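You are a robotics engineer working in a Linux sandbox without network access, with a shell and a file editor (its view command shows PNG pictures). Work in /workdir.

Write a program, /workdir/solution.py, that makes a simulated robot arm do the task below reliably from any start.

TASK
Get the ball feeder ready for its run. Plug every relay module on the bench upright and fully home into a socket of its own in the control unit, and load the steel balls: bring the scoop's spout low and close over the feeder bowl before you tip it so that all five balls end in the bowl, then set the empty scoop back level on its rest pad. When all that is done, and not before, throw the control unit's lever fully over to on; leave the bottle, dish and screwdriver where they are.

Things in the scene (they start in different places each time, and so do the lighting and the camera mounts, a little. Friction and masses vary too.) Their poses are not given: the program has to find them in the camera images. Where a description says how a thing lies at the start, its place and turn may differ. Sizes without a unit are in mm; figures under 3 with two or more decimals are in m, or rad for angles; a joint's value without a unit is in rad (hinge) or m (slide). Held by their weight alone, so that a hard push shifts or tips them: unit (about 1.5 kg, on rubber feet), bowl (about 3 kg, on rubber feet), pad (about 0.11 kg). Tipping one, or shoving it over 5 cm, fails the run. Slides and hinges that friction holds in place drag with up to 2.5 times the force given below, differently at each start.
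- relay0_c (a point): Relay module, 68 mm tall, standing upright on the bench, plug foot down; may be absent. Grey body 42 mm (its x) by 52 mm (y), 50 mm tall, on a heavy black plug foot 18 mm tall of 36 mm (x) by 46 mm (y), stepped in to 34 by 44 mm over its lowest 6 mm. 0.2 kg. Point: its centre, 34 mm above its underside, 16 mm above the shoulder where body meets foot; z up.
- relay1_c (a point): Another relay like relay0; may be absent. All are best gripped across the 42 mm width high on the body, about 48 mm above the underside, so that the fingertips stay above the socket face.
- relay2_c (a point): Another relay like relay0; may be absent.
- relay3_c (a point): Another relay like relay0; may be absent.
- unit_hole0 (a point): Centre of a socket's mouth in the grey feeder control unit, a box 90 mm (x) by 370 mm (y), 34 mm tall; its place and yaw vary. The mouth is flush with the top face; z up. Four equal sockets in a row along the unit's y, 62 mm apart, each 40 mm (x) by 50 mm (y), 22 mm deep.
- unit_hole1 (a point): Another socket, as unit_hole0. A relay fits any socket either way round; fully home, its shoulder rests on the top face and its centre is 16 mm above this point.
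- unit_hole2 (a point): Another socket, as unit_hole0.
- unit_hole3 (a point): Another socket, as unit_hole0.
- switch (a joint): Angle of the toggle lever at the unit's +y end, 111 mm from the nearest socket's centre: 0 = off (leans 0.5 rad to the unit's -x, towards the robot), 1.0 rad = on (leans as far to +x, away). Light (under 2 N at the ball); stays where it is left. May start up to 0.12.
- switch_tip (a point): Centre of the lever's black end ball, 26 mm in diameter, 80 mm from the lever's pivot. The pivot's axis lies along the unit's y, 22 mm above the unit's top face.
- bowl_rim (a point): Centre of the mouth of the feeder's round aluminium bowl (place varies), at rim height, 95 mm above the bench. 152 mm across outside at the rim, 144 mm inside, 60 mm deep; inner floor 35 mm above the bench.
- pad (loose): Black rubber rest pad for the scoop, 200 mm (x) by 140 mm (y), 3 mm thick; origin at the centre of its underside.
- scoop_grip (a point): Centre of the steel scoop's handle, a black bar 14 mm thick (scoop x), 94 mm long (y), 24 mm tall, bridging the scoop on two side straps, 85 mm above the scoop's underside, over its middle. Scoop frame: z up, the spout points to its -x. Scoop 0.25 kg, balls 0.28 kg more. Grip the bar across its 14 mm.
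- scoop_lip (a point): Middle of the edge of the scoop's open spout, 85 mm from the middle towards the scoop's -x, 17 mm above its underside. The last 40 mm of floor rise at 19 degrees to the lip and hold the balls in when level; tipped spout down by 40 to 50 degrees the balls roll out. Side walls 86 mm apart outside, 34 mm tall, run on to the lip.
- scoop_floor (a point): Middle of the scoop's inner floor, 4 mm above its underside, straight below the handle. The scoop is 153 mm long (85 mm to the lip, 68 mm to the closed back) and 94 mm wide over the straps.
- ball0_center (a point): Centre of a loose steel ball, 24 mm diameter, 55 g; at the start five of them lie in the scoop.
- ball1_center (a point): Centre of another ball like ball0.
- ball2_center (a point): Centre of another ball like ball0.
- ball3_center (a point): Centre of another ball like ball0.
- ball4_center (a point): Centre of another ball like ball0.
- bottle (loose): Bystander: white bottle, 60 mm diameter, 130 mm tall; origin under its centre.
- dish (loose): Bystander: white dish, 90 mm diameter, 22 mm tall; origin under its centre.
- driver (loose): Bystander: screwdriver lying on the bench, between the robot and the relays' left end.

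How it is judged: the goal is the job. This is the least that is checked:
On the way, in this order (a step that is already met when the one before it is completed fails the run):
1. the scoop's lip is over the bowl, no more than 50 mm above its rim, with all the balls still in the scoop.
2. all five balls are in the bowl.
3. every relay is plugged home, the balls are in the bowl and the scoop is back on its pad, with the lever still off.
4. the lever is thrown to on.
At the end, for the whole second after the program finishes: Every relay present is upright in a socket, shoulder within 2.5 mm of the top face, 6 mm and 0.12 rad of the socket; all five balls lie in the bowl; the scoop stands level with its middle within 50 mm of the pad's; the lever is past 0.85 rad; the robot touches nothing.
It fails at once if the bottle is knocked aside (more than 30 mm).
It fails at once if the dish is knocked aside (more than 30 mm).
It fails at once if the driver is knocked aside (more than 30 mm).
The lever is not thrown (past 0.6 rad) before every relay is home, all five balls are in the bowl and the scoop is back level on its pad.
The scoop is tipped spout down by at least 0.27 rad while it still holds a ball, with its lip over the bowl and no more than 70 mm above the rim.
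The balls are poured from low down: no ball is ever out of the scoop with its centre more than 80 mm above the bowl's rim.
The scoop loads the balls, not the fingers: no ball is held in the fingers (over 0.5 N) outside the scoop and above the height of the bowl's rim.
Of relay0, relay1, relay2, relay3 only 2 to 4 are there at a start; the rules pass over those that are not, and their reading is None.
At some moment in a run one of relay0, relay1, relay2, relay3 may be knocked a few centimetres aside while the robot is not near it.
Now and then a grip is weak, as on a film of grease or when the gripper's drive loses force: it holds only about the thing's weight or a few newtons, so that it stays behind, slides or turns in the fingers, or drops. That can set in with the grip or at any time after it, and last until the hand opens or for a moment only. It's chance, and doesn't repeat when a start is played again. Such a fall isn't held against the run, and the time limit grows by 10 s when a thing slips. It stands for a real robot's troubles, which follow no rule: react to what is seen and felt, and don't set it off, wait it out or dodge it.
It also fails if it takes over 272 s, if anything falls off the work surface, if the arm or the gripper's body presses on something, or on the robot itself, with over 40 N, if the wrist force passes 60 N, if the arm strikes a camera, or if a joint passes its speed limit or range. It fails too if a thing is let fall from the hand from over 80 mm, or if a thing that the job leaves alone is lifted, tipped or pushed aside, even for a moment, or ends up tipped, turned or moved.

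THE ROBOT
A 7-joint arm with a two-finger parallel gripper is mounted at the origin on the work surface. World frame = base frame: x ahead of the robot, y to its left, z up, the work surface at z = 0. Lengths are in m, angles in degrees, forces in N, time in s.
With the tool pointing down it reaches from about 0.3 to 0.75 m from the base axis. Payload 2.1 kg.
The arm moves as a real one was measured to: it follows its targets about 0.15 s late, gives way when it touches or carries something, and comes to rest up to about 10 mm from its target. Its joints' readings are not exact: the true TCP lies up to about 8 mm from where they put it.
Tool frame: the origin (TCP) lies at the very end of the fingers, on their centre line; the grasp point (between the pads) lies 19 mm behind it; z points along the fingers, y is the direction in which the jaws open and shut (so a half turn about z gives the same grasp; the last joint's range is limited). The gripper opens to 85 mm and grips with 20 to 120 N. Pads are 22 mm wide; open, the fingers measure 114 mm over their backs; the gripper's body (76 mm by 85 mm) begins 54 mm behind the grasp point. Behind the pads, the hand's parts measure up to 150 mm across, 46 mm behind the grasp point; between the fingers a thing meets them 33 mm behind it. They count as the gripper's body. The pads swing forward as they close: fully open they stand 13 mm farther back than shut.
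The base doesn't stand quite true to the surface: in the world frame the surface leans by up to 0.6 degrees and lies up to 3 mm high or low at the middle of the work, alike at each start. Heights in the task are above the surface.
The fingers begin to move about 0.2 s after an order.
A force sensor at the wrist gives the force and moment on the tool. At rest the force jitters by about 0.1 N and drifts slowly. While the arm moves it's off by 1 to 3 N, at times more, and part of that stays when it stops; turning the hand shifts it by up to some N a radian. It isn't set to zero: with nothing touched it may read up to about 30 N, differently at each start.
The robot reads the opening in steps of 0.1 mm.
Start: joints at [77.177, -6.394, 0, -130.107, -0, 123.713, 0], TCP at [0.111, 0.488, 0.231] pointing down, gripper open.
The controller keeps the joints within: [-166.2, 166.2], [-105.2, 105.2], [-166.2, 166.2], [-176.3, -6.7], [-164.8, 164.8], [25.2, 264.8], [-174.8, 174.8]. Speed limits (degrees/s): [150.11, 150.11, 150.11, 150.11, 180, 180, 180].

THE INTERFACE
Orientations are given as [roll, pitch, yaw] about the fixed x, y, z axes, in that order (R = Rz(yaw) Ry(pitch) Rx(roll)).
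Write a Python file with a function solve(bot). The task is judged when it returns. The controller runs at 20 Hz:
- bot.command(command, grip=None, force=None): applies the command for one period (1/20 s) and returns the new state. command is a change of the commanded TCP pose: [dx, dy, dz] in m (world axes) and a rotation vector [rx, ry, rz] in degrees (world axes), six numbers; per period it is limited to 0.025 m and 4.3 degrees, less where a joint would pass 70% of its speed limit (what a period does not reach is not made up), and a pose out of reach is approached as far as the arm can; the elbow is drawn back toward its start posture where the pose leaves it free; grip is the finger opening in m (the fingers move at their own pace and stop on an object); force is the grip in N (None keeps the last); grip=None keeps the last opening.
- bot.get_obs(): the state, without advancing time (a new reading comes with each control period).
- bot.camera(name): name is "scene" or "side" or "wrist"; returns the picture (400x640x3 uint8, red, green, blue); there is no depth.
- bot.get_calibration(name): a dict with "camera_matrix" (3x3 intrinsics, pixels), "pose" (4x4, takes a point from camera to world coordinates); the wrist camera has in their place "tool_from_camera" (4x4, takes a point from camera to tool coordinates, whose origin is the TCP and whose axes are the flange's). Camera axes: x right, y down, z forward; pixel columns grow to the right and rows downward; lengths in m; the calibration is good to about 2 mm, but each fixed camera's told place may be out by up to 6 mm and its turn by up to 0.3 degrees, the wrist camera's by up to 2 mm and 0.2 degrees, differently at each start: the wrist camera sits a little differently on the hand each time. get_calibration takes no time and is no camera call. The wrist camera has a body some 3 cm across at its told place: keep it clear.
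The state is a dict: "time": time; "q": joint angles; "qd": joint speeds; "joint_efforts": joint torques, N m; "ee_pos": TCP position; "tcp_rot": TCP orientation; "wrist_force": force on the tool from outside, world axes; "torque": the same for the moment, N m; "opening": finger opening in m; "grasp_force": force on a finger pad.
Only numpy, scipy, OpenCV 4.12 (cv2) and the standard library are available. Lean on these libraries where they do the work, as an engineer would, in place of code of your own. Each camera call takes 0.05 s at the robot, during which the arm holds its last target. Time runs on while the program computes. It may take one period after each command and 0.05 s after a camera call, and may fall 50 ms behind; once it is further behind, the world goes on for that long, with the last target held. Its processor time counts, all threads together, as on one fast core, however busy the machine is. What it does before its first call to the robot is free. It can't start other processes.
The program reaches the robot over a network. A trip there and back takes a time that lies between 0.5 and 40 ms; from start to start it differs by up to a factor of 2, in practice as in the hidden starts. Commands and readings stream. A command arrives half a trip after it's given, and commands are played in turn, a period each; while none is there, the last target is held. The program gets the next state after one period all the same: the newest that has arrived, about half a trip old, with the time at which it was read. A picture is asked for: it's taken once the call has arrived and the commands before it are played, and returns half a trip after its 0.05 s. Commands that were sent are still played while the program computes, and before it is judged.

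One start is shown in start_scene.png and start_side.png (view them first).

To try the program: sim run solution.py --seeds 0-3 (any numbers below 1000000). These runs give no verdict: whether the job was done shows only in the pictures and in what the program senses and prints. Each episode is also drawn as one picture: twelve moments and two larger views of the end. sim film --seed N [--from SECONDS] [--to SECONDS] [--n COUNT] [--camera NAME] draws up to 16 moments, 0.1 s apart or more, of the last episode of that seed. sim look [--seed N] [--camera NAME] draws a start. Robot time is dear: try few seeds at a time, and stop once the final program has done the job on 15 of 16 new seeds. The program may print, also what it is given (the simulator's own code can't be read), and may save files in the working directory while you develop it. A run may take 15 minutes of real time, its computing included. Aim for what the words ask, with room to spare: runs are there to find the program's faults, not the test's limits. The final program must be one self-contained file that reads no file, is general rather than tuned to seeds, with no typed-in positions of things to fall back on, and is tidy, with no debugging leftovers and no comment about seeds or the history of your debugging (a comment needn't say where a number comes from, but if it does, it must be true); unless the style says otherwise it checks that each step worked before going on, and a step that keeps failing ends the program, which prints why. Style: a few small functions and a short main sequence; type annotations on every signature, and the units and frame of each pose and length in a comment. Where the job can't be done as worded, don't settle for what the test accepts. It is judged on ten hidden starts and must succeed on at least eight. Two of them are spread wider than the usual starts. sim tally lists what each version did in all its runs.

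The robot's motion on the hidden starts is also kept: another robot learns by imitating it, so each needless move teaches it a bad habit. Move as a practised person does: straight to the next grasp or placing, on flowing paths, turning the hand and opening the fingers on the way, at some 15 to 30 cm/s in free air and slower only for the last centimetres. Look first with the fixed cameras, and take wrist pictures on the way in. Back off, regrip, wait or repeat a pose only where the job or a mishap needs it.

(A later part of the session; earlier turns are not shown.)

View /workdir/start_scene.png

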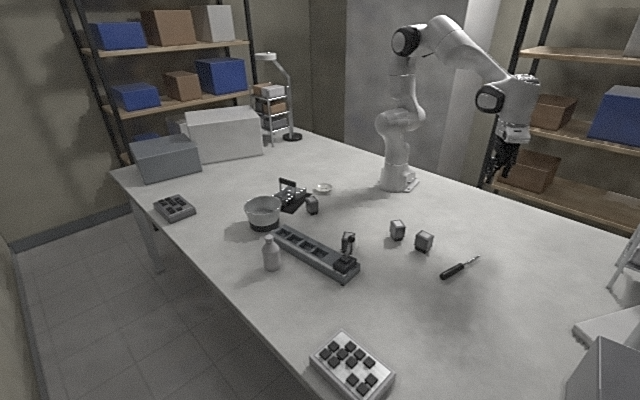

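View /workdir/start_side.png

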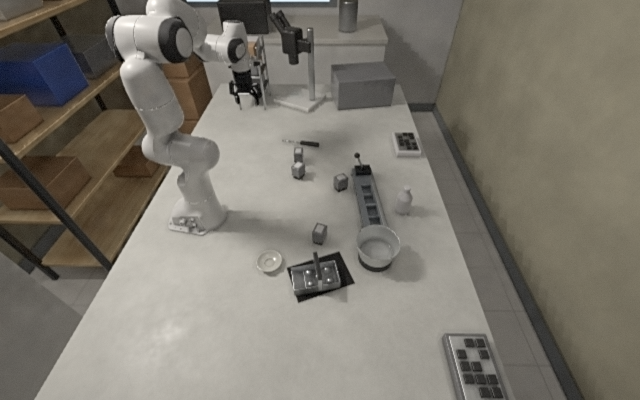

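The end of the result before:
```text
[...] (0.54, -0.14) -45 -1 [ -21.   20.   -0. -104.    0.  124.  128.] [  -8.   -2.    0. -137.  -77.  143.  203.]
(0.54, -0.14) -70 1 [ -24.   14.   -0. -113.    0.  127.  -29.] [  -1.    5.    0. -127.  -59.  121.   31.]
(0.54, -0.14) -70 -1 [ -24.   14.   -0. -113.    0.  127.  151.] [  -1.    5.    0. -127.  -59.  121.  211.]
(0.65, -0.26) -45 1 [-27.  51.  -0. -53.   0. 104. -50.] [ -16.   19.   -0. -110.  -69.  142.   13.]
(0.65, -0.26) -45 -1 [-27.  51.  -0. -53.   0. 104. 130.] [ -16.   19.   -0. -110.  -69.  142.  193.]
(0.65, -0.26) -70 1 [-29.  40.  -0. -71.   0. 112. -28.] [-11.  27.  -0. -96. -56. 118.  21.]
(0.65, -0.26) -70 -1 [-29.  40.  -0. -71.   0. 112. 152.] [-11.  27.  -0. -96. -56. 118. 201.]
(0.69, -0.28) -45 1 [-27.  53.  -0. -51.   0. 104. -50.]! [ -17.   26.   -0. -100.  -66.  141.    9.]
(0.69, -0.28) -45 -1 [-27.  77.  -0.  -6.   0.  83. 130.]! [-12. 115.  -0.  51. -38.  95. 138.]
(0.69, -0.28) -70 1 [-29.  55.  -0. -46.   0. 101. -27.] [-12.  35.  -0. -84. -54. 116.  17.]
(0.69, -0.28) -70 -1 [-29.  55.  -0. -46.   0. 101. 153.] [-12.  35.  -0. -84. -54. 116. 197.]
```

```bash
cd /workdir; cat > solution.py <<'E'
"""Get the ball feeder ready: plug the relays, pour the balls, throw the lever.

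Lengths are in m, angles in rad and forces in N unless marked otherwise.
A "pose" is a 4x4 matrix from a thing's own frame to the world (robot base) frame.
A "hand" is the TCP's [x, y, z, roll, pitch, yaw] in the world frame, its angles not wrapped.
"""
from __future__ import annotations

from collections import deque
from dataclasses import dataclass
from typing import Any, Callable, Sequence

import cv2
import numpy as np
from scipy.ndimage import map_coordinates, maximum_filter
from scipy.spatial.transform import Rotation

cv2.setNumThreads(1)
Array = np.ndarray
Vector = Sequence[float] | Array

PERIOD = 0.05  # s, one control step
FAST, CAREFUL, CREEP = 0.27, 0.16, 0.04  # m/s: free air, with the full scoop, into contact
TURN_RATE = 1.3  # rad/s
WRIST_RANGE = 2.9  # largest hand yaw from the arm's bearing that the last joint allows
TRIES = 4

# Heights above the bench.
UNIT_TOP, RELAY_TOP, BOWL_RIM, PAD_TOP, LEVER_TOP = 0.034, 0.068, 0.095, 0.003, 0.145
# Unit frame: origin under the middle of the box.
SOCKET_Y = (0.046, -0.016, -0.078, -0.140)
SEATED_Z = 0.016  # underside of a relay that is fully home
PIVOT = np.array([0.0, 0.157, 0.056])
LEVER_ARM, KNOB_RADIUS = 0.080, 0.013
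# Relay and scoop frames: origin in the middle of the underside.
RELAY_TCP_Z, SCOOP_TCP_Z = 0.034, 0.068  # TCP height in the frame of the thing gripped
LIP = np.array([-0.085, 0.0, 0.017])
# The part of the bench that the arm can reach: world xy of its middle, half extents.
BENCH, BENCH_HALF = np.array([0.5, 0.0]), (0.32, 0.64)


class Failure(Exception):
    """A step of the job cannot be completed."""


# ---------------------------------------------------------------- geometry

def pose(position: Vector, yaw: float = 0.0) -> Array:
    """Level pose at a position, turned by yaw about z."""
    c, s = np.cos(yaw), np.sin(yaw)
    return np.array([[c, -s, 0, position[0]], [s, c, 0, position[1]], [0, 0, 1, position[2]], [0, 0, 0, 1.0]])


def hand_pose(hand: Array) -> Array:
    """Pose of the tool frame."""
    result = pose(hand[:3])
    result[:3, :3] = Rotation.from_euler("xyz", hand[3:]).as_matrix()
    return result


def down(position: Vector, yaw: float) -> Array:
    """Hand pointing straight down at a world position."""
    return np.r_[position, np.pi, 0.0, yaw]


def at_height(hand: Array, z: float) -> Array:
    """The same hand at another world height."""
    return np.r_[hand[:2], z, hand[3:]]


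def apply(frame: Array, points: Vector) -> Array:
    """Points of a frame in that frame's parent."""
    return np.asarray(points) @ frame[:3, :3].T + frame[:3, 3]


def yaw_of(frame: Array) -> float:
    """Heading of a frame's x axis."""
    return float(np.arctan2(frame[1, 0], frame[0, 0]))


def wrap(angle: Any, period: float = 2 * np.pi) -> Any:
    """Angle brought within half a period of zero."""
    return (angle + period / 2) % period - period / 2


def grip_yaw(thing: Array, preferred: float) -> float:
    """Hand yaw that shuts the jaws along the thing's x: within the wrist's range, near the preferred yaw."""
    bearing = np.arctan2(thing[1, 3], thing[0, 3])
    options = yaw_of(thing) + np.pi / 2 + np.pi * np.arange(-3, 3)
    options = options[np.abs(options - bearing) < WRIST_RANGE]
    return float(options[np.abs(options - preferred).argmin()])


# ---------------------------------------------------------------- models
# An edge model has one row per sample of a level edge: x, y, z (m, the thing's frame), the heading
# of the edge's normal, and +1 / -1 / 0 for brighter / darker / either on the side of that normal.
# The builders take mm.

def line(start: Vector, end: Vector, z: float, sign: int, step: float) -> Array:
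    """Straight edge, its normal to the left."""
    run = np.subtract(end, start)
    count = max(2, round(np.linalg.norm(run) / step))
    xy = start + np.outer((np.arange(count) + 0.5) / count, run)
    return np.c_[xy / 1e3, np.tile([z / 1e3, np.arctan2(run[0], -run[1]), sign], (count, 1))]


def rectangle(width: float, length: float, z: float, sign: int, step: float, y: float = 0.0) -> Array:
    """Rectangle about (0, y), its normals inward."""
    corners = np.array([(-1, -1), (1, -1), (1, 1), (-1, 1)]) * (width / 2, length / 2) + (0, y)
    return np.vstack([line(corners[i - 1], corners[i], z, sign, step) for i in range(4)])


def circle(radius: float, z: float, sign: int, count: int) -> Array:
    """Circle about the z axis, its normals inward."""
    angle = np.linspace(0, 2 * np.pi, count, endpoint=False)
    return np.c_[np.c_[np.cos(angle), np.sin(angle)] * radius / 1e3,
                 np.full(count, z / 1e3), angle + np.pi, np.full(count, sign)]


def box(width: float, length: float, bottom: float, top: float) -> Array:
    """Corners (m) of a box about the z axis."""
    return np.array([(x * width / 2, y * length / 2, z) for x in (-1, 1) for y in (-1, 1) for z in (bottom, top)]) / 1e3


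LABEL = rectangle(26, 34, 68, 1, 3)
RELAY = np.vstack([LABEL, rectangle(41, 51, 68, 0, 10)])
UNIT = np.vstack([rectangle(42, 52, 34, -1, 10, y * 1e3) for y in SOCKET_Y] + [rectangle(89, 369, 34, 0, 14)])
BOWL = circle(75, 95, 0, 60)
PAD = rectangle(200, 140, 3, -1, 12)
SCOOP = np.vstack([rectangle(14, 94, 97, 0, 6), line((-85, 43), (68, 43), 34, -1, 7),
                   line((68, -43), (-85, -43), 34, -1, 7), line((68, 43), (68, -43), 34, -1, 7),
                   line((-85, -40), (-85, 40), 17, -1, 7)])
# Parts of a relay from the foot up, with their log brightness against the bench.
RELAY_PARTS = ((box(36, 46, 0, 18), -1.3), (box(42, 52, 18, 68), -0.65),
               (box(42, 52, 68, 68), -0.45), (box(26, 34, 68, 68), 0.05))


# ---------------------------------------------------------------- vision

@dataclass
class View:
    """One picture with the camera that took it."""
    image: Array  # log brightness
    matrix: Array  # intrinsics, pixels
    camera: Array  # pose of the camera
    clear: Array  # 1 where the hand does not hide the scene
    tool: Array  # pose of the tool when it was taken

    def project(self, points: Array) -> Array:
        """Pixels (column, row) of world points."""
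        rays = (points - self.camera[:3, 3]) @ self.camera[:3, :3] @ self.matrix.T
        return rays[..., :2] / np.maximum(rays[..., 2:], 1e-3)

    def plan(self, corner: Array, shape: Vector, z: float, cell: float, layer: Array | None = None) -> Array:
        """The picture laid on the level plane at z; rows run along world x from the corner, columns along y."""
        grid = np.array([[0, cell, corner[0]], [cell, 0, corner[1]], [0, 0, z], [0, 0, 1]])
        return cv2.warpPerspective(self.image if layer is None else layer,
                                   self.matrix @ np.linalg.inv(self.camera)[:3] @ grid, (int(shape[1]), int(shape[0])),
                                   flags=cv2.INTER_LINEAR | cv2.WARP_INVERSE_MAP, borderMode=cv2.BORDER_REPLICATE)

    def hide(self, points: Array) -> None:
        """Leave out what lies behind the convex body with these world corners."""
        cv2.fillConvexPoly(self.clear, cv2.convexHull(self.project(points).astype(np.int32)), 0)


@dataclass
class Grid:
    """Level search grid in the world frame."""
    corner: Array  # xy of cell (0, 0)
    shape: Array  # cells along x and y
    cell: float

    @staticmethod
    def about(centre: Vector, half: Any, cell: float) -> Grid:
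        """Grid that reaches half (one length, or one each for x and y) from the centre."""
        count = np.rint(np.ones(2) * half / cell).astype(int)
        return Grid(np.asarray(centre[:2]) - count * cell, 2 * count, cell)

    def best(self, scores: Array) -> tuple[int, Array, float]:
        """Layer, world xy and value of the highest score."""
        layer, i, j = np.unravel_index(scores.argmax(), scores.shape)
        return int(layer), self.corner + self.cell * np.array([i, j]), float(scores[layer, i, j])

    def near(self, xy: Vector, radius: float) -> Array:
        """Mask of the cells within a radius of a world point."""
        i, j = np.ogrid[:self.shape[0], :self.shape[1]]
        return np.hypot(self.corner[0] + i * self.cell - xy[0], self.corner[1] + j * self.cell - xy[1]) < radius


def edge_scores(view: View, model: Array, grid: Grid, yaws: Vector, z: float = 0.0) -> Array:
    """How well the model's edges show (up to 1), for each yaw and grid cell, its origin at height z."""
    margin, bins = int(np.hypot(model[:, 0], model[:, 1]).max() / grid.cell) + 2, 24
    scores = np.zeros((len(yaws), *grid.shape), np.float32)
    for height in np.unique(model[:, 2]):
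        window = (grid.corner - margin * grid.cell, grid.shape + 2 * margin, z + height, grid.cell)
        gx, gy = np.gradient(cv2.GaussianBlur(view.plan(*window), (0, 0), 0.6))
        gain = view.plan(*window, view.clear) / (np.hypot(gx, gy) + 0.08)
        angles = np.linspace(0, 2 * np.pi, bins, endpoint=False, dtype=np.float32)[:, None, None]
        signed = np.cos(angles) * (gx * gain) + np.sin(angles) * (gy * gain)
        maps = (np.abs(signed), signed)
        edges = model[model[:, 2] == height]
        for score, yaw in zip(scores, yaws):
            cells = np.rint(apply(pose((0, 0, 0), yaw), edges[:, :3])[:, :2] / grid.cell) + margin
            heading = np.rint((edges[:, 3] + yaw + np.pi * (edges[:, 4] < 0)) / (2 * np.pi) * bins) % bins
            for i, j, k, has_sign in np.c_[cells, heading, edges[:, 4] != 0].astype(int).tolist():
                score += maps[has_sign][k, i:i + score.shape[0], j:j + score.shape[1]]
    return scores / len(model)


def relay_sprite(eye: Array, relay: Array, centre: Array, half: int, cell: float) -> Array:
    """Log brightness of a relay seen from the eye, laid on the level plane through the centre point."""
    size, fine = 2 * half + 1, 3
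    sprite = np.zeros((size * fine, size * fine), np.float32)
    eye_z = (eye - relay[:3, 3]) @ relay[:3, 2]
    parts = RELAY_PARTS if eye_z > RELAY_TOP else RELAY_PARTS[:2] if eye_z > 0.018 else RELAY_PARTS[1::-1]
    for corners, shade in parts:
        rays = apply(relay, corners) - eye
        spots = eye - centre + rays * (centre[2] - eye[2]) / rays[:, 2:]
        pixels = np.rint((spots[:, 1::-1] / cell + half + 0.5) * fine - 0.5).astype(np.int32)
        cv2.fillConvexPoly(sprite, cv2.convexHull(pixels), shade)
    return cv2.resize(sprite, (size, size), interpolation=cv2.INTER_AREA)


def relay_scores(view: View, grid: Grid, stances: Sequence[Array]) -> Array:
    """Correlation of the picture with a drawn relay, for each stance (its pose about the cell) and grid cell."""
    def detail(image: Array) -> Array:
        return cv2.GaussianBlur(image, (0, 0), 0.6) - 0.8 * cv2.GaussianBlur(image, (0, 0), 0.010 / grid.cell)

    half = int(0.1 / grid.cell)
    centre = np.r_[grid.corner + grid.cell * grid.shape / 2, RELAY_TOP / 2]
    sprites = [relay_sprite(view.camera[:3, 3], pose((*centre[:2], 0)) @ s, centre, half, grid.cell) for s in stances]
    mask = cv2.dilate((np.min(sprites, axis=0) < -0.1).astype(np.uint8), np.ones((5, 5)))
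    j, i, columns, rows = cv2.boundingRect(mask)
    mask = mask[i:i + rows, j:j + columns].astype(np.float32)
    plan = detail(view.plan(grid.corner + (np.array([i, j]) - half) * grid.cell,
                            grid.shape + (rows - 1, columns - 1), centre[2], grid.cell))
    plan -= plan.mean()
    mean, square = (cv2.matchTemplate(p, mask, cv2.TM_CCORR) / mask.sum() for p in (plan, plan ** 2))
    spread = np.sqrt((square - mean ** 2 + 0.05 ** 2) * mask.sum())
    scores = []
    for sprite in sprites:
        sprite = detail(sprite)[i:i + rows, j:j + columns]
        sprite = (sprite - sprite[mask > 0].mean()) * mask
        scores.append(cv2.matchTemplate(plan, sprite / np.linalg.norm(sprite), cv2.TM_CCORR) / spread)
    return np.array(scores)


def both(scores: Sequence[Array]) -> Array:
    """Joint score of the two fixed cameras; the second may disagree by two cells."""
    return (scores[0] + maximum_filter(scores[1], (1, 5, 5))) / 2


def refine(view: View, model: Array, guess: Array, tilt: float = 0.005) -> tuple[Array, float]:
    """Pose that lays the model on the picture's edges, and the share of the visible samples that found one.

    The guess must be good to some 5 pixels; tilt is how far its lean may be out.
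    """
    frame, drift = guess.copy(), np.zeros(6)
    stiffness = 1 / np.array([0.02, 0.02, 0.004, tilt, tilt, 0.3]) ** 2
    normals = np.c_[np.cos(model[:, 3]), np.sin(model[:, 3]), np.zeros(len(model))]
    share = 0.0
    for reach in (7, 5, 3, 2, 2):  # pixels searched to either side of an edge
        points, inward = apply(frame, model[:, :3]), normals @ frame[:3, :3].T
        pixels = view.project(points)
        across = (view.project(points + 1e-3 * np.cross(inward, frame[:3, 2])) - pixels)[:, ::-1] * (1, -1)
        across *= (np.sign(np.sum(across * (view.project(points + 1e-3 * inward) - pixels), axis=1))
                   / (np.linalg.norm(across, axis=1) + 1e-9))[:, None]
        seen = map_coordinates(view.clear, pixels.T[::-1], order=0) > 0
        if seen.sum() < 0.15 * len(model):
            return guess, 0.0
        offsets = np.arange(-reach - 0.5, reach + 0.6, 0.25)
        probes = pixels[:, None] + offsets[:, None] * across[:, None]
        profile = map_coordinates(view.image, probes.transpose(2, 0, 1)[::-1], order=1, mode="nearest")
        slope, offsets = profile[:, 4:] - profile[:, :-4], offsets[2:-2]
        slope = np.where(model[:, 4:] == 0, np.abs(slope), model[:, 4:] * slope)
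        peak = (slope * np.exp(-0.3 * (offsets / reach) ** 2)).argmax(axis=1)
        miss, strength = offsets[peak], np.maximum(slope[np.arange(len(model)), peak], 0)
        weight = seen * strength ** 2 / (strength ** 2 + 0.03 ** 2) / (1 + (3 * miss / reach) ** 2)
        motions = [np.broadcast_to(e, points.shape) for e in np.eye(3)]
        motions += [np.cross(e, points - frame[:3, 3]) for e in np.eye(3)]
        jacobian = np.sum((view.project(points + 1e-4 * np.array(motions)) - pixels) * across, axis=2) / 1e-4
        step = np.linalg.solve(jacobian * weight @ jacobian.T + np.diag(stiffness),
                               jacobian @ (weight * miss) - stiffness * drift)
        drift += step
        frame[:3, :3] = Rotation.from_rotvec(step[3:]).as_matrix() @ frame[:3, :3]
        frame[:3, 3] += step[:3]
        share = float(np.mean(((strength > 0.025) & (np.abs(miss) < 1.3))[seen]))
    return frame, share


def locate(view: View, model: Array, guess: Array, reach: float, turn: float) -> tuple[Array, float]:
    """Search a wrist picture within a reach and a turn of the guess, then refine."""
    grid, step = Grid.about(guess[:2, 3], reach, 0.002), 0.004 / np.hypot(model[:, 0], model[:, 1]).max()
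    yaws = yaw_of(guess) + step * np.arange(-round(turn / step), round(turn / step) + 1)
    layer, xy, _ = grid.best(edge_scores(view, model, grid, yaws, guess[2, 3]))
    return refine(view, model, pose((*xy, guess[2, 3]), yaws[layer]))


@dataclass
class Scene:
    """Latest poses of the things, each with its origin in the middle of its underside."""
    unit: Array
    bowl: Array
    pad: Array
    loose: list[Array]  # relays still to be plugged
    plugged: int = 0  # sockets filled, counted from the lever's end


def find_fixture(views: Sequence[View], model: Array, yaws: Vector, name: str) -> Array:
    """Pose of a big thing anywhere on the bench, from the fixed cameras."""
    grid = Grid.about(BENCH, BENCH_HALF, 0.005)
    layer, xy, score = grid.best(both([edge_scores(v, model, grid, yaws) for v in views]))
    if score < 0.25:
        raise Failure(f"cannot see the {name}")
    return pose((*xy, 0), yaws[layer])


def find_relays(views: Sequence[View], scene: Scene) -> list[Array]:
    """Poses of the relays that stand on the bench, from the fixed cameras."""
    grid, tile = Grid.about(BENCH, BENCH_HALF, 0.004), 40
    scores = both([np.block([[relay_scores(view, Grid(grid.corner + grid.cell * np.array([i, j]),
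                                                      np.array([tile, tile]), grid.cell), [pose((0, 0, 0), np.pi / 4)])
                              for j in range(0, grid.shape[1], tile)] for i in range(0, grid.shape[0], tile)])
                   for view in views])
    taken = [(apply(scene.unit, (0, y, 0)), 0.06) for y in np.linspace(-0.15, 0.17, 9)]
    taken += [(apply(scene.pad, (x, 0, 0)), 0.1) for x in (-0.04, 0.04)] + [(scene.bowl[:2, 3], 0.085)]
    for xy, radius in taken:
        scores[:, grid.near(xy, radius)] = 0
    yaws, found = np.radians(np.arange(0, 180, 15)), []
    for _ in range(6):
        _, xy, rough = grid.best(scores)
        scores[:, grid.near(xy, 0.05)] = 0
        local = Grid.about(xy, 0.018, 0.003)
        layer, xy, score = local.best(both([relay_scores(v, local, [pose((0, 0, 0), a) for a in yaws]) for v in views]))
        note("relay?", xy, rough, score, np.degrees(yaws[layer]))
        if score > 0.6:
            found.append(pose((*xy, 0), yaws[layer]))
    return found


def note(*args: Any) -> None:
    pass


# ---------------------------------------------------------------- the robot

class Robot:
    """Streams smoothed hand targets, trims out the arm's sag and friction, and takes pictures."""
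    SMOOTHING = np.hanning(9)[1:-1] / np.hanning(9).sum()

    def __init__(self, bot: Any) -> None:
        self.bot, self.state = bot, bot.get_obs()
        self.aim = np.r_[self.state["ee_pos"], np.radians(self.state["tcp_rot"])]  # hand, before smoothing
        self.aim[3] %= 2 * np.pi
        self.aims = deque([self.aim] * len(self.SMOOTHING), len(self.SMOOTHING))
        self.path = deque([self.aim] * 4, 4)  # smoothed hands, as far back as the arm lags
        self.sent, self.trim = hand_pose(self.aim), np.zeros(6)
        self.trimming = np.ones(6)  # 0 for a coordinate held back by a contact
        self.opening, self.squeeze = 0.085, 60.0
        self.watch: Callable[[], None] | None = None  # called after every step

    @property
    def hand(self) -> Array:
        """The measured hand."""
        angles = self.aim[3:] + wrap(np.radians(self.state["tcp_rot"]) - self.aim[3:])
        return np.r_[self.state["ee_pos"], angles]

    @property
    def force(self) -> Array:
        """Wrist force in world axes, not zeroed."""
        return np.array(self.state["wrist_force"])

    def step(self) -> None:
        """Play one control period."""
        self.aims.append(self.aim)
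        self.path.append(self.SMOOTHING @ np.array(self.aims))
        target = hand_pose(self.path[-1] + self.trim)
        turn = Rotation.from_matrix(target[:3, :3] @ self.sent[:3, :3].T).as_rotvec(degrees=True)
        self.state = self.bot.command(np.r_[target[:3, 3] - self.sent[:3, 3], turn], self.opening, self.squeeze)
        self.sent = target
        pace = np.abs(self.path[1] - self.path[0]) / PERIOD / np.repeat([0.1, 0.5], 3)
        error = (self.path[0] + self.path[1]) / 2 - self.hand
        limit = np.repeat([0.025, 0.07], 3)
        self.trim = np.clip(self.trim + 0.2 / (1 + pace ** 2) * self.trimming * error, -limit, limit)
        if self.watch:
            self.watch()

    def move(self, goal: Array, speed: float = FAST, rate: float = TURN_RATE,
             until: Callable[[], bool] | None = None) -> bool:
        """Lead the hand straight to the goal; the next move blends in. True if `until` cut it short."""
        start = self.aim
        duration = max(np.linalg.norm((goal - start)[:3]) / speed, np.linalg.norm((goal - start)[3:]) / rate)
        for part in np.linspace(0, 1, int(np.ceil(duration / PERIOD)) + 1)[1:]:
            self.aim = start + part * (goal - start)
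            self.step()
            if until and until():
                return True
        return False

    def wait(self, seconds: float, until: Callable[[], bool] | None = None) -> bool:
        """Keep the aim for a while. True if `until` cut it short."""
        for _ in range(round(seconds / PERIOD)):
            if until and until():
                return True
            self.step()
        return False

    def settle(self, tolerance: float) -> None:
        """Let the hand arrive within a distance of its aim."""
        scale = np.repeat([1, 0.1], 3)  # m per m, m per rad
        self.wait(1.5, lambda: np.linalg.norm((self.hand - self.aim) * scale) < tolerance)

    def press(self, goal: Array, speed: float, limit: float) -> bool:
        """Move to the goal, but stop where the force against the motion passes the limit. True if it did."""
        direction = (goal - self.aim)[:3] / np.linalg.norm((goal - self.aim)[:3])
        free = self.force

        def blocked() -> bool:
            push = (free - self.force) @ direction
            if push > limit / 2:
                self.trimming[:] = 0
            return push > limit

        touched = self.move(goal, speed, until=blocked) or self.wait(0.4, blocked)
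        if touched:
            self.aim = self.aim + np.r_[direction * ((self.hand - self.aim)[:3] @ direction), 0, 0, 0]
            self.aims.extend([self.aim] * len(self.aims))
        self.trimming[:] = 0
        return touched

    def grip(self, width: float, squeeze: float) -> bool:
        """Shut the fingers. True if they stop on something of the given width."""
        self.opening, self.squeeze = 0.0, squeeze
        self.wait(0.3)
        self.trimming[:] = 0
        self.wait(1.0, lambda: self.state["grasp_force"] > 0.6 * squeeze or self.state["opening"] < width / 2)
        self.trimming[:] = 1
        return abs(self.state["opening"] - width) < 0.004

    def release(self, opening: float) -> None:
        """Open the fingers and wait until they are free."""
        self.opening = opening
        self.wait(1.0, lambda: self.state["opening"] > opening - 0.006)
        self.trimming[:] = 1

    def look(self, name: str = "wrist") -> View:
        """Take a picture; for the wrist camera the fingers are masked out."""
        before, start = self.hand, self.state["time"]
        picture, calibration = self.bot.camera(name), self.bot.get_calibration(name)
        self.state = self.bot.get_obs()
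        part = np.clip(1 - PERIOD / max(self.state["time"] - start, PERIOD), 0, 1)
        tool = hand_pose(before + part * (self.hand - before))
        grey = cv2.GaussianBlur(cv2.cvtColor(picture, cv2.COLOR_RGB2GRAY).astype(np.float32), (0, 0), 0.7)
        camera = tool @ calibration["tool_from_camera"] if name == "wrist" else calibration["pose"]
        view = View(np.log(grey + 15), calibration["camera_matrix"], camera, np.zeros_like(grey), tool)
        view.clear[4:-4, 4:-4] = 1
        if name == "wrist":
            inner = self.state["opening"] / 2 - 0.002
            for side in (-1, 1):
                view.hide(apply(tool, [(x, side * y, z) for x in (-0.015, 0.03)
                                       for y, z in ((inner, 0.002), (inner + 0.02, 0.002), (inner, -0.07), (0.085, -0.06))]))
            view.clear[-25:] = 0
        return view


# ---------------------------------------------------------------- the job

def survey(robot: Robot) -> Scene:
    """Find everything with the fixed cameras."""
    views = [robot.look("side"), robot.look("scene")]
    scene = Scene(find_fixture(views, UNIT, np.radians(np.arange(-36, 37, 3)), "control unit"),
                  find_fixture(views, BOWL, [0.0], "bowl"),
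                  find_fixture(views, PAD, np.radians(np.arange(-90, 90, 6)), "rest pad"), [])
    scene.loose = find_relays(views, scene)
    if not scene.loose:
        raise Failure("cannot see any relay")
    return scene


def clear_height(scene: Scene, start: Array, goal: Array, radius: float) -> float:
    """Lowest world height at which a thing of this radius passes over everything between two hands."""
    obstacles = [(relay[:2, 3], 0.035, RELAY_TOP) for relay in scene.loose]
    obstacles += [(apply(scene.unit, (0, y, 0))[:2], 0.03, SEATED_Z + RELAY_TOP) for y in SOCKET_Y[:scene.plugged]]
    obstacles += [(scene.bowl[:2, 3], 0.08, BOWL_RIM), (apply(scene.unit, PIVOT - (0.03, 0, 0))[:2], 0.025, LEVER_TOP)]
    route = np.linspace(start[:2], goal[:2], 30)
    tops = [top for xy, size, top in obstacles if np.linalg.norm(route - xy, axis=1).min() < size + radius]
    return max([UNIT_TOP] + tops) + 0.018


def travel(robot: Robot, goal: Array, height: float, speed: float = FAST) -> None:
    """Rise to a TCP height if lower, then go over to above the goal, ending no lower than that height."""
    if robot.aim[2] < height:
        robot.move(at_height(robot.aim, height), speed)
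    robot.move(at_height(goal, max(goal[2], height)), speed)


def pick_relay(robot: Robot, scene: Scene) -> bool:
    """Grip the nearest loose relay and take it off the list. False if that came to nothing."""
    scene.loose.sort(key=lambda r: np.linalg.norm(r[:2, 3] - robot.aim[:2]))
    relay = scene.loose[0]
    above = down((*relay[:2, 3], 0.135), grip_yaw(relay, np.pi / 2))
    height = clear_height(scene, robot.aim, above, 0.05)
    travel(robot, above, height)
    robot.opening = 0.064
    robot.move(at_height(above, 0.12), CAREFUL)
    robot.wait(0.15)
    relay, share = locate(robot.look(), RELAY, relay, 0.06, np.pi / 2)
    note("relay", relay[:3, 3], np.degrees(yaw_of(relay)), share, "from", scene.loose[0][:3, 3], np.degrees(yaw_of(scene.loose[0])))
    scene.loose.pop(0)
    if share < 0.6:
        return False
    grasp = down(apply(relay, (0, 0, RELAY_TCP_Z)), grip_yaw(relay, robot.aim[5]))
    robot.move(at_height(grasp, relay[2, 3] + RELAY_TOP + 0.012), CAREFUL)
    robot.settle(0.012)
    robot.move(grasp, 0.1)
    robot.settle(0.003)
    return robot.grip(0.042, 60)


def relay_in_hand(view: View) -> Array | None:
    """Pose of the gripped relay, or None if it does not sit between the fingers."""
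    guess = view.tool @ pose((0, 0, RELAY_TCP_Z)) @ hand_pose(down((0, 0, 0), np.pi / 2))
    fits = [refine(view, LABEL, guess @ pose((0, 0, -slide)), 0.03) for slide in (0, 0.005, -0.005, 0.01)]
    relay, share = max(fits, key=lambda fit: fit[1])
    t = np.linalg.inv(guess) @ relay
    note("held", t[:3, 3] * 1e3, Rotation.from_matrix(t[:3, :3]).as_rotvec(degrees=True), share)
    return relay if share > 0.7 else None


def plug_relay(robot: Robot, scene: Scene) -> bool:
    """Carry the gripped relay to the next free socket and press it home. False if that came to nothing."""
    socket = (0, SOCKET_Y[scene.plugged], SEATED_Z)
    above = down(apply(scene.unit, socket) + (0, 0, RELAY_TCP_Z + 0.035), yaw_of(scene.unit) + np.pi / 2)
    travel(robot, above, clear_height(scene, robot.aim, above, 0.045) + RELAY_TCP_Z)
    robot.move(above, CAREFUL)
    robot.settle(0.006)
    for attempt in range(TRIES):
        view = robot.look()
        relay = relay_in_hand(view)
        if relay is None:
            return False
        view.hide(apply(relay, box(48, 58, 0, 70)))
        unit, share = locate(view, UNIT, scene.unit, 0.02, 0.06)
        note("unit", unit[:3, 3], np.degrees(yaw_of(unit)), share, "from", scene.unit[:3, 3], np.degrees(yaw_of(scene.unit)))
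        if share < 0.4:
            raise Failure("cannot make out the sockets")
        scene.unit = unit
        held = np.linalg.inv(view.tool) @ relay
        yaw = yaw_of(unit) + np.pi / 2 - wrap(yaw_of(relay) - yaw_of(view.tool) + np.pi / 2, np.pi)
        foot = hand_pose(down((0, 0, 0), yaw))[:3, :3] @ held[:3, 3]
        home = down(apply(unit, socket) - foot, yaw)
        robot.move(at_height(home, home[2] + 0.024), 0.1)
        robot.settle(0.0012)
        robot.press(at_height(home, home[2] - 0.004), CREEP, 8.0)
        note("pressed", (robot.hand - home)[:3] * 1e3)
        if robot.hand[2] < home[2] + 0.004:
            robot.release(0.058)
            scene.plugged += 1
            robot.move(at_height(robot.aim, SEATED_Z + RELAY_TOP + 0.02), CAREFUL)
            return True
        robot.trimming[:] = 1
        robot.move(at_height(home, home[2] + 0.03), 0.1)
        robot.settle(0.003)
    raise Failure("a relay will not go into its socket")


def scoop_hand(scoop: Array, side: float) -> Array:
    """Hand on the handle of a scoop that is level or tipped about its y; side = +1 or -1 picks the half turn."""
    tip = np.arctan2(-scoop[2, 0], scoop[2, 2])
    return np.r_[apply(scoop, (0, 0, SCOOP_TCP_Z)), np.pi + side * tip, 0, yaw_of(scoop) + side * np.pi / 2]


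def load_balls(robot: Robot, scene: Scene) -> None:
    """Pour the balls into the bowl and put the scoop back."""
    above = down((*scene.pad[:2, 3], 0.19), grip_yaw(scene.pad, np.pi / 2))
    start = at_height(robot.aim, 0.16)
    robot.move(start)
    robot.opening = 0.05
    route = np.linspace(start, above, 20)
    robot.move(route[np.linalg.norm(route[:, :2] - (0, 0.05) - scene.bowl[:2, 3], axis=1).argmin()])
    bowl, share = locate(robot.look(), BOWL, scene.bowl, 0.025, 0)
    note("bowl", bowl[:3, 3], share, "from", scene.bowl[:3, 3])
    if share > 0.5:
        scene.bowl = bowl
    robot.move(above)
    robot.move(at_height(above, 0.17), CAREFUL)
    robot.wait(0.15)
    view = robot.look()
    scoop, share = locate(view, SCOOP, scene.pad @ pose((0, 0, PAD_TOP)), 0.04, 0.5)
    note("scoop", scoop[:3, 3], np.degrees(yaw_of(scoop)), share, "pad", scene.pad[:3, 3], np.degrees(yaw_of(scene.pad)))
    scoop = pose(scoop[:3, 3], yaw_of(scoop))
    side = 1.0
    grasp = scoop_hand(scoop, side)
    robot.move(at_height(grasp, grasp[2] + 0.04), CAREFUL)
    robot.settle(0.012)
    robot.move(grasp, 0.1)
    robot.settle(0.003)
    if not robot.grip(0.014, 100):
        raise Failure("no scoop")
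    heading = np.arctan2(scene.bowl[1, 3], scene.bowl[0, 3]) - side * 1.15

    def pouring(tip: float, lip_z: float) -> Array:
        frame = hand_pose(np.r_[0, 0, 0, 0, -tip, heading])
        frame[:3, 3] = apply(pose(scene.bowl[:3, 3], heading), (0.022, 0, BOWL_RIM + lip_z)) - apply(frame, LIP)
        return scoop_hand(frame, side)

    level = pouring(0, 0.034)
    travel(robot, level, level[2], CAREFUL)
    robot.settle(0.005)
    robot.look()
    for tip in np.linspace(0, 0.82, 9)[1:]:
        robot.move(pouring(tip, np.interp(tip, (0, 0.4, 0.82), (0.034, 0.018, 0.012))), rate=0.45)
    robot.wait(0.8)
    robot.look()
    robot.move(pouring(0.4, 0.025), rate=1.0)
    robot.move(level, rate=1.0)
    robot.look()
    robot.move(at_height(grasp, level[2]))
    robot.move(at_height(grasp, grasp[2] + 0.012), CAREFUL)
    robot.settle(0.005)
    robot.press(at_height(grasp, grasp[2] - 0.008), CREEP, 6.0)
    note("set down", (robot.hand - grasp)[:3] * 1e3)
    robot.release(0.045)
    robot.move(at_height(robot.aim, 0.18))
    robot.look()


def throw_lever(robot: Robot, scene: Scene) -> None:
    """Push the lever's knob over with the inside of one finger."""
    def knob(angle: float) -> Array:
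        return apply(scene.unit, PIVOT + LEVER_ARM * np.array([np.sin(angle - 0.5), 0, np.cos(angle - 0.5)]))

    yaw = yaw_of(scene.unit) + np.pi / 2
    above = down(knob(0) + (0, 0, 0.06), yaw)
    route = np.linspace(robot.aim, above, 20)
    robot.move(route[np.linalg.norm(route[:, :2] - (0, 0.05) - scene.bowl[:2, 3], axis=1).argmin()])
    robot.look()
    robot.move(route[15])
    robot.look()
    robot.move(above)
    robot.wait(0.15)
    unit, share = locate(robot.look(), UNIT, scene.unit, 0.015, 0.04)
    note("unit", unit[:3, 3], np.degrees(yaw_of(unit)), share, "from", scene.unit[:3, 3], np.degrees(yaw_of(scene.unit)))
    ahead = scene.unit[:3, 0] * (robot.opening / 2 - KNOB_RADIUS)
    robot.move(down(knob(0) - (0, 0, 0.012), yaw), CAREFUL)
    robot.settle(0.01)
    robot.move(down(knob(0.5) + ahead - (0, 0, 0.014), yaw), 0.08)
    robot.move(down(knob(0.8) + ahead - (0, 0, 0.013), yaw), 0.06)
    touched = robot.press(down(knob(1.0) + ahead - (0, 0, 0.012), yaw), 0.03, 3.0)
    note("lever", touched)
    robot.trimming[:] = 1
    robot.move(down(knob(1.0) + (0, 0, 0.005), yaw), 0.1)
    robot.move(down(knob(1.0) + (0, 0, 0.06), yaw), CAREFUL)
    robot.settle(0.005)
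    robot.look()


def solve(bot: Any) -> None:
    """Do the whole job, or print why not."""
    robot = Robot(bot)
    try:
        scene = survey(robot)
        while scene.loose:
            if not (pick_relay(robot, scene) and plug_relay(robot, scene)):
                raise Failure("lost relay")
        load_balls(robot, scene)
        throw_lever(robot, scene)
    except Failure as failure:
        print(f"Stopped: {failure}.")
E
cat > hooks.py <<'E'

# ---- development hooks
import pickle as _pk, time as _tm
np.set_printoptions(precision=4,suppress=True,linewidth=200)
_L=dict(steps=[],views=[],fits=[],notes=[]); _R=[]
def note(*a):
    s='%.2f '%_R[0].state['time']+' '.join('%.2f'%x if isinstance(x,float) else str(x) for x in a); print(s); _L['notes'].append(s)
_step,_look,_init,_refine,_solve=Robot.step,Robot.look,Robot.__init__,refine,solve
class _Bot:
    def __init__(s,b): s.b=b
    def __getattr__(s,n): return getattr(s.b,n)
    def camera(s,n): s.pic=s.b.camera(n); return s.pic
def _i(s,b): _init(s,_Bot(b)); _R.append(s)
def _s(s):
    try: _step(s)
    finally: _L['steps'].append(dict(s.state,aim=s.aim,path=s.path[-1],trim=s.trim,hand=s.hand,want=s.opening))
def _l(s,name='wrist'):
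    a=s.state; v=_look(s,name); v.n=len(_L['views']); _L['views'].append(dict(name=name,pic=s.bot.pic,K=v.matrix,cam=v.camera,tool=v.tool,clear=v.clear,a=a,b=s.state)); return v
def refine(view,model,guess,*a,**k):
    r=_refine(view,model,guess,*a,**k); _L['fits'].append((view.n,model,guess,r[0],r[1])); return r
Robot.step,Robot.look,Robot.__init__=_s,_l,_i
def solve(bot):
    try: _solve(bot)
    finally:
        for v in _L['views']: v['clear']=np.packbits(v['clear']>0)
        n='data/r_%d.pkl'%(_tm.time_ns()//1000000%10**8); _pk.dump(_L,open(n,'wb')); print('saved',n)
E
cat > run.sh <<'E'
#!/bin/bash
cd /workdir; cat solution.py hooks.py $2 > dev.py; sim run dev.py --seeds $1
E
chmod +x run.sh
cat > show.py <<'E'
import sys,pickle,numpy as np,cv2, solution as S
def load(f): return pickle.load(open(f if '/' in f else f'data/r_{f}.pkl','rb'))
def view(v):
    g=cv2.GaussianBlur(cv2.cvtColor(v['pic'],cv2.COLOR_RGB2GRAY).astype('f4'),(0,0),.7)
    return S.View(np.log(g+15),v['K'],v['cam'],np.unpackbits(v['clear']).reshape(400,640).astype('f4'),v['tool'])
def tile(L,i):
    v=L['views'][i]; V=view(v); im=v['pic'].copy()
    im[cv2.Canny((V.clear*255).astype('u1'),50,100)>0]=(0,0,255)
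    best={}
    for n,m,g,T,s in L['fits']:
        if n==i and s>=best.get(len(m),(0,0,-1))[2]: best[len(m)]=(m,T,s)
    for m,T,s in best.values():
        for u in V.project(S.apply(T,m[:,:3])): cv2.circle(im,(int(round(u[0])),int(round(u[1]))),1,(255,0,0),-1)
    cv2.putText(im,'%d t=%.1f %s'%(i,v['a']['time'],' '.join('%.2f'%b[2] for b in best.values())),(5,18),0,.6,(255,255,0),2); return im
def sheet(t,n=3):
    t=t+[t[0]*0]*(-len(t)%n); cv2.imwrite('v.png',np.vstack([np.hstack(t[i:i+n]) for i in range(0,len(t),n)])[...,::-1])
if __name__=='__main__':
    L=load(sys.argv[1]); sheet([tile(L,i) for i in ([int(a) for a in sys.argv[2:]] or range(2,len(L['views'])))])
E
cat > trace.py <<'E'
import sys,numpy as np
from show import load
np.set_printoptions(precision=1,suppress=True,linewidth=220,floatmode='fixed')
L=load(sys.argv[1]); f0=L['steps'][0]['wrist_force']
for s in L['steps'][::int(sys.argv[4]) if len(sys.argv)>4 else 1]:
    if float(sys.argv[2])<=s['time']<=float(sys.argv[3]):
        print('%.2f'%s['time'],s['hand'][:3]*1e3,'err',(s['hand']-s['aim'])[:3]*1e3,np.degrees(s['hand']-s['aim'])[3:],'trim',s['trim'][:3]*1e3,'F',s['wrist_force']-f0,'%.1f %.0f'%(s['opening']*1e3,s['grasp_force']))
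E
cat > t3.py <<'E'
import solution as S, numpy as np,pickle,glob,time,cv2
np.set_printoptions(precision=3,suppress=True)
S.note=lambda *a: print('   ',a[1],'%.2f %.2f %d'%a[2:])
class R:
    def __init__(s,d): s.d=d
    def look(s,n):
        g=cv2.GaussianBlur(cv2.cvtColor(s.d[n][0],cv2.COLOR_RGB2GRAY).astype('f4'),(0,0),.7)
        return S.View(np.log(g+15),s.d[n][1]['camera_matrix'],s.d[n][1]['pose'],np.ones_like(g),np.eye(4))
for f in sorted(glob.glob('data/s_*.pkl')):
    t=time.process_time(); sc=S.survey(R(pickle.load(open(f,'rb')))); print('%.2fs'%(time.process_time()-t),sc.unit[:2,3],sc.bowl[:2,3],sc.pad[:2,3],len(sc.loose))
E
python3 t3.py
```

```text
    [0.416 0.192] 0.67 0.67 45
    [ 0.5   -0.083] 0.50 0.62 90
    [0.325 0.368] 0.39 0.59 14
    [0.263 0.274] 0.30 0.32 14
    [0.253 0.325] 0.23 0.22 0
    [0.768 0.056] 0.22 0.27 150
1.79s [0.565 0.145] [ 0.635 -0.235] [ 0.485 -0.415] 2
    [0.42  0.092] 0.54 0.67 135
    [0.331 0.311] 0.48 0.58 105
    [0.25  0.309] 0.31 0.32 14
    [0.234 0.345] 0.28 0.31 14
    [0.743 0.057] 0.25 0.30 135
    [0.319 0.376] 0.25 0.23 45
1.12s [0.535 0.115] [ 0.425 -0.145] [ 0.395 -0.365] 1
    [0.439 0.104] 0.64 0.73 75
    [0.456 0.344] 0.61 0.71 29
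    [0.411 0.24 ] 0.55 0.66 165
    [0.552 0.14 ] 0.55 0.62 75
    [0.269 0.306] 0.33 0.31 119
    [0.246 0.349] 0.26 0.26 14
1.05s [0.68 0.08] [ 0.43  -0.115] [ 0.44  -0.295] 4
    [0.355 0.24 ] 0.56 0.64 165
    [ 0.518 -0.099] 0.54 0.56 165
    [ 0.504 -0.005] 0.47 0.56 119
    [0.294 0.331] 0.35 0.38 14
    [ 0.705 -0.065] 0.26 0.26 45
    [ 0.472 -0.042] 0.26 0.27 45
1.20s [0.47 0.23] [ 0.635 -0.145] [ 0.505 -0.355] 1
    [0.463 0.001] 0.64 0.68 29
    [0.424 0.228] 0.61 0.69 150
    [0.335 0.337] 0.56 0.64 0
    [0.279 0.423] 0.27 0.29 75
    [0.376 0.352] 0.24 0.26 29
    [0.776 0.078] 0.24 0.30 165
1.03s [0.605 0.05 ] [ 0.44  -0.205] [ 0.585 -0.335] 3
    [0.54  0.054] 0.54 0.59 119
    [0.486 0.117] 0.54 0.60 105
    [0.444 0.196] 0.48 0.61 105
    [0.316 0.321] 0.46 0.59 0
    [ 0.308 -0.209] 0.28 0.26 29
    [0.352 0.423] 0.27 0.30 165
1.17s [0.65 0.13] [ 0.42  -0.125] [ 0.505 -0.315] 2
    [ 0.454 -0.076] 0.56 0.67 150
    [0.343 0.332] 0.46 0.60 14
    [0.771 0.102] 0.24 0.24 165
    [0.253 0.319] 0.24 0.24 119
    [ 0.367 -0.208] 0.24 0.28 165
    [0.279 0.274] 0.24 0.30 119
1.70s [0.525 0.17 ] [ 0.635 -0.09 ] [ 0.54 -0.4 ] 1
    [0.427 0.1  ] 0.56 0.65 119
    [0.547 0.12 ] 0.45 0.57 119
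    [ 0.339 -0.194] 0.34 0.31 135
    [0.318 0.271] 0.31 0.31 29
    [0.3   0.315] 0.28 0.28 14
    [0.451 0.118] 0.27 0.34 119
1.52s [0.68 0.09] [ 0.515 -0.225] [ 0.465 -0.44 ] 1
    [0.388 0.208] 0.68 0.68 45
    [0.428 0.045] 0.57 0.69 90
    [0.331 0.312] 0.48 0.63 90
    [ 0.236 -0.295] 0.27 0.26 45
    [0.347 0.19 ] 0.25 0.25 45
    [0.375 0.405] 0.24 0.27 0
1.08s [0.61  0.085] [ 0.405 -0.185] [ 0.6   -0.325] 3
    [0.448 0.072] 0.57 0.61 59
    [ 0.467 -0.01 ] 0.48 0.55 165
    [0.272 0.381] 0.30 0.28 45
    [0.296 0.337] 0.27 0.30 135
    [ 0.484 -0.064] 0.26 0.22 135
    [ 0.372 -0.431] 0.23 0.22 59
1.03s [0.62  0.165] [ 0.555 -0.14 ] [ 0.47  -0.295] 1
    [0.439 0.176] 0.61 0.63 59
    [0.472 0.023] 0.52 0.67 165
    [0.33  0.313] 0.29 0.28 29
    [0.313 0.344] 0.23 0.26 14
    [0.484 0.157] 0.19 0.22 59
    [ 0.67 -0.09] 0.19 0.17 150
1.39s [0.635 0.105] [ 0.605 -0.17 ] [ 0.43 -0.35] 2
    [0.515 0.038] 0.54 0.65 119
    [0.385 0.364] 0.41 0.58 0
    [ 0.335 -0.2  ] 0.34 0.33 29
    [0.32  0.307] 0.27 0.25 135
    [0.482 0.012] 0.26 0.26 45
    [0.797 0.026] 0.24 0.27 165
1.08s [0.64  0.045] [ 0.49  -0.215] [ 0.455 -0.46 ] 1
```

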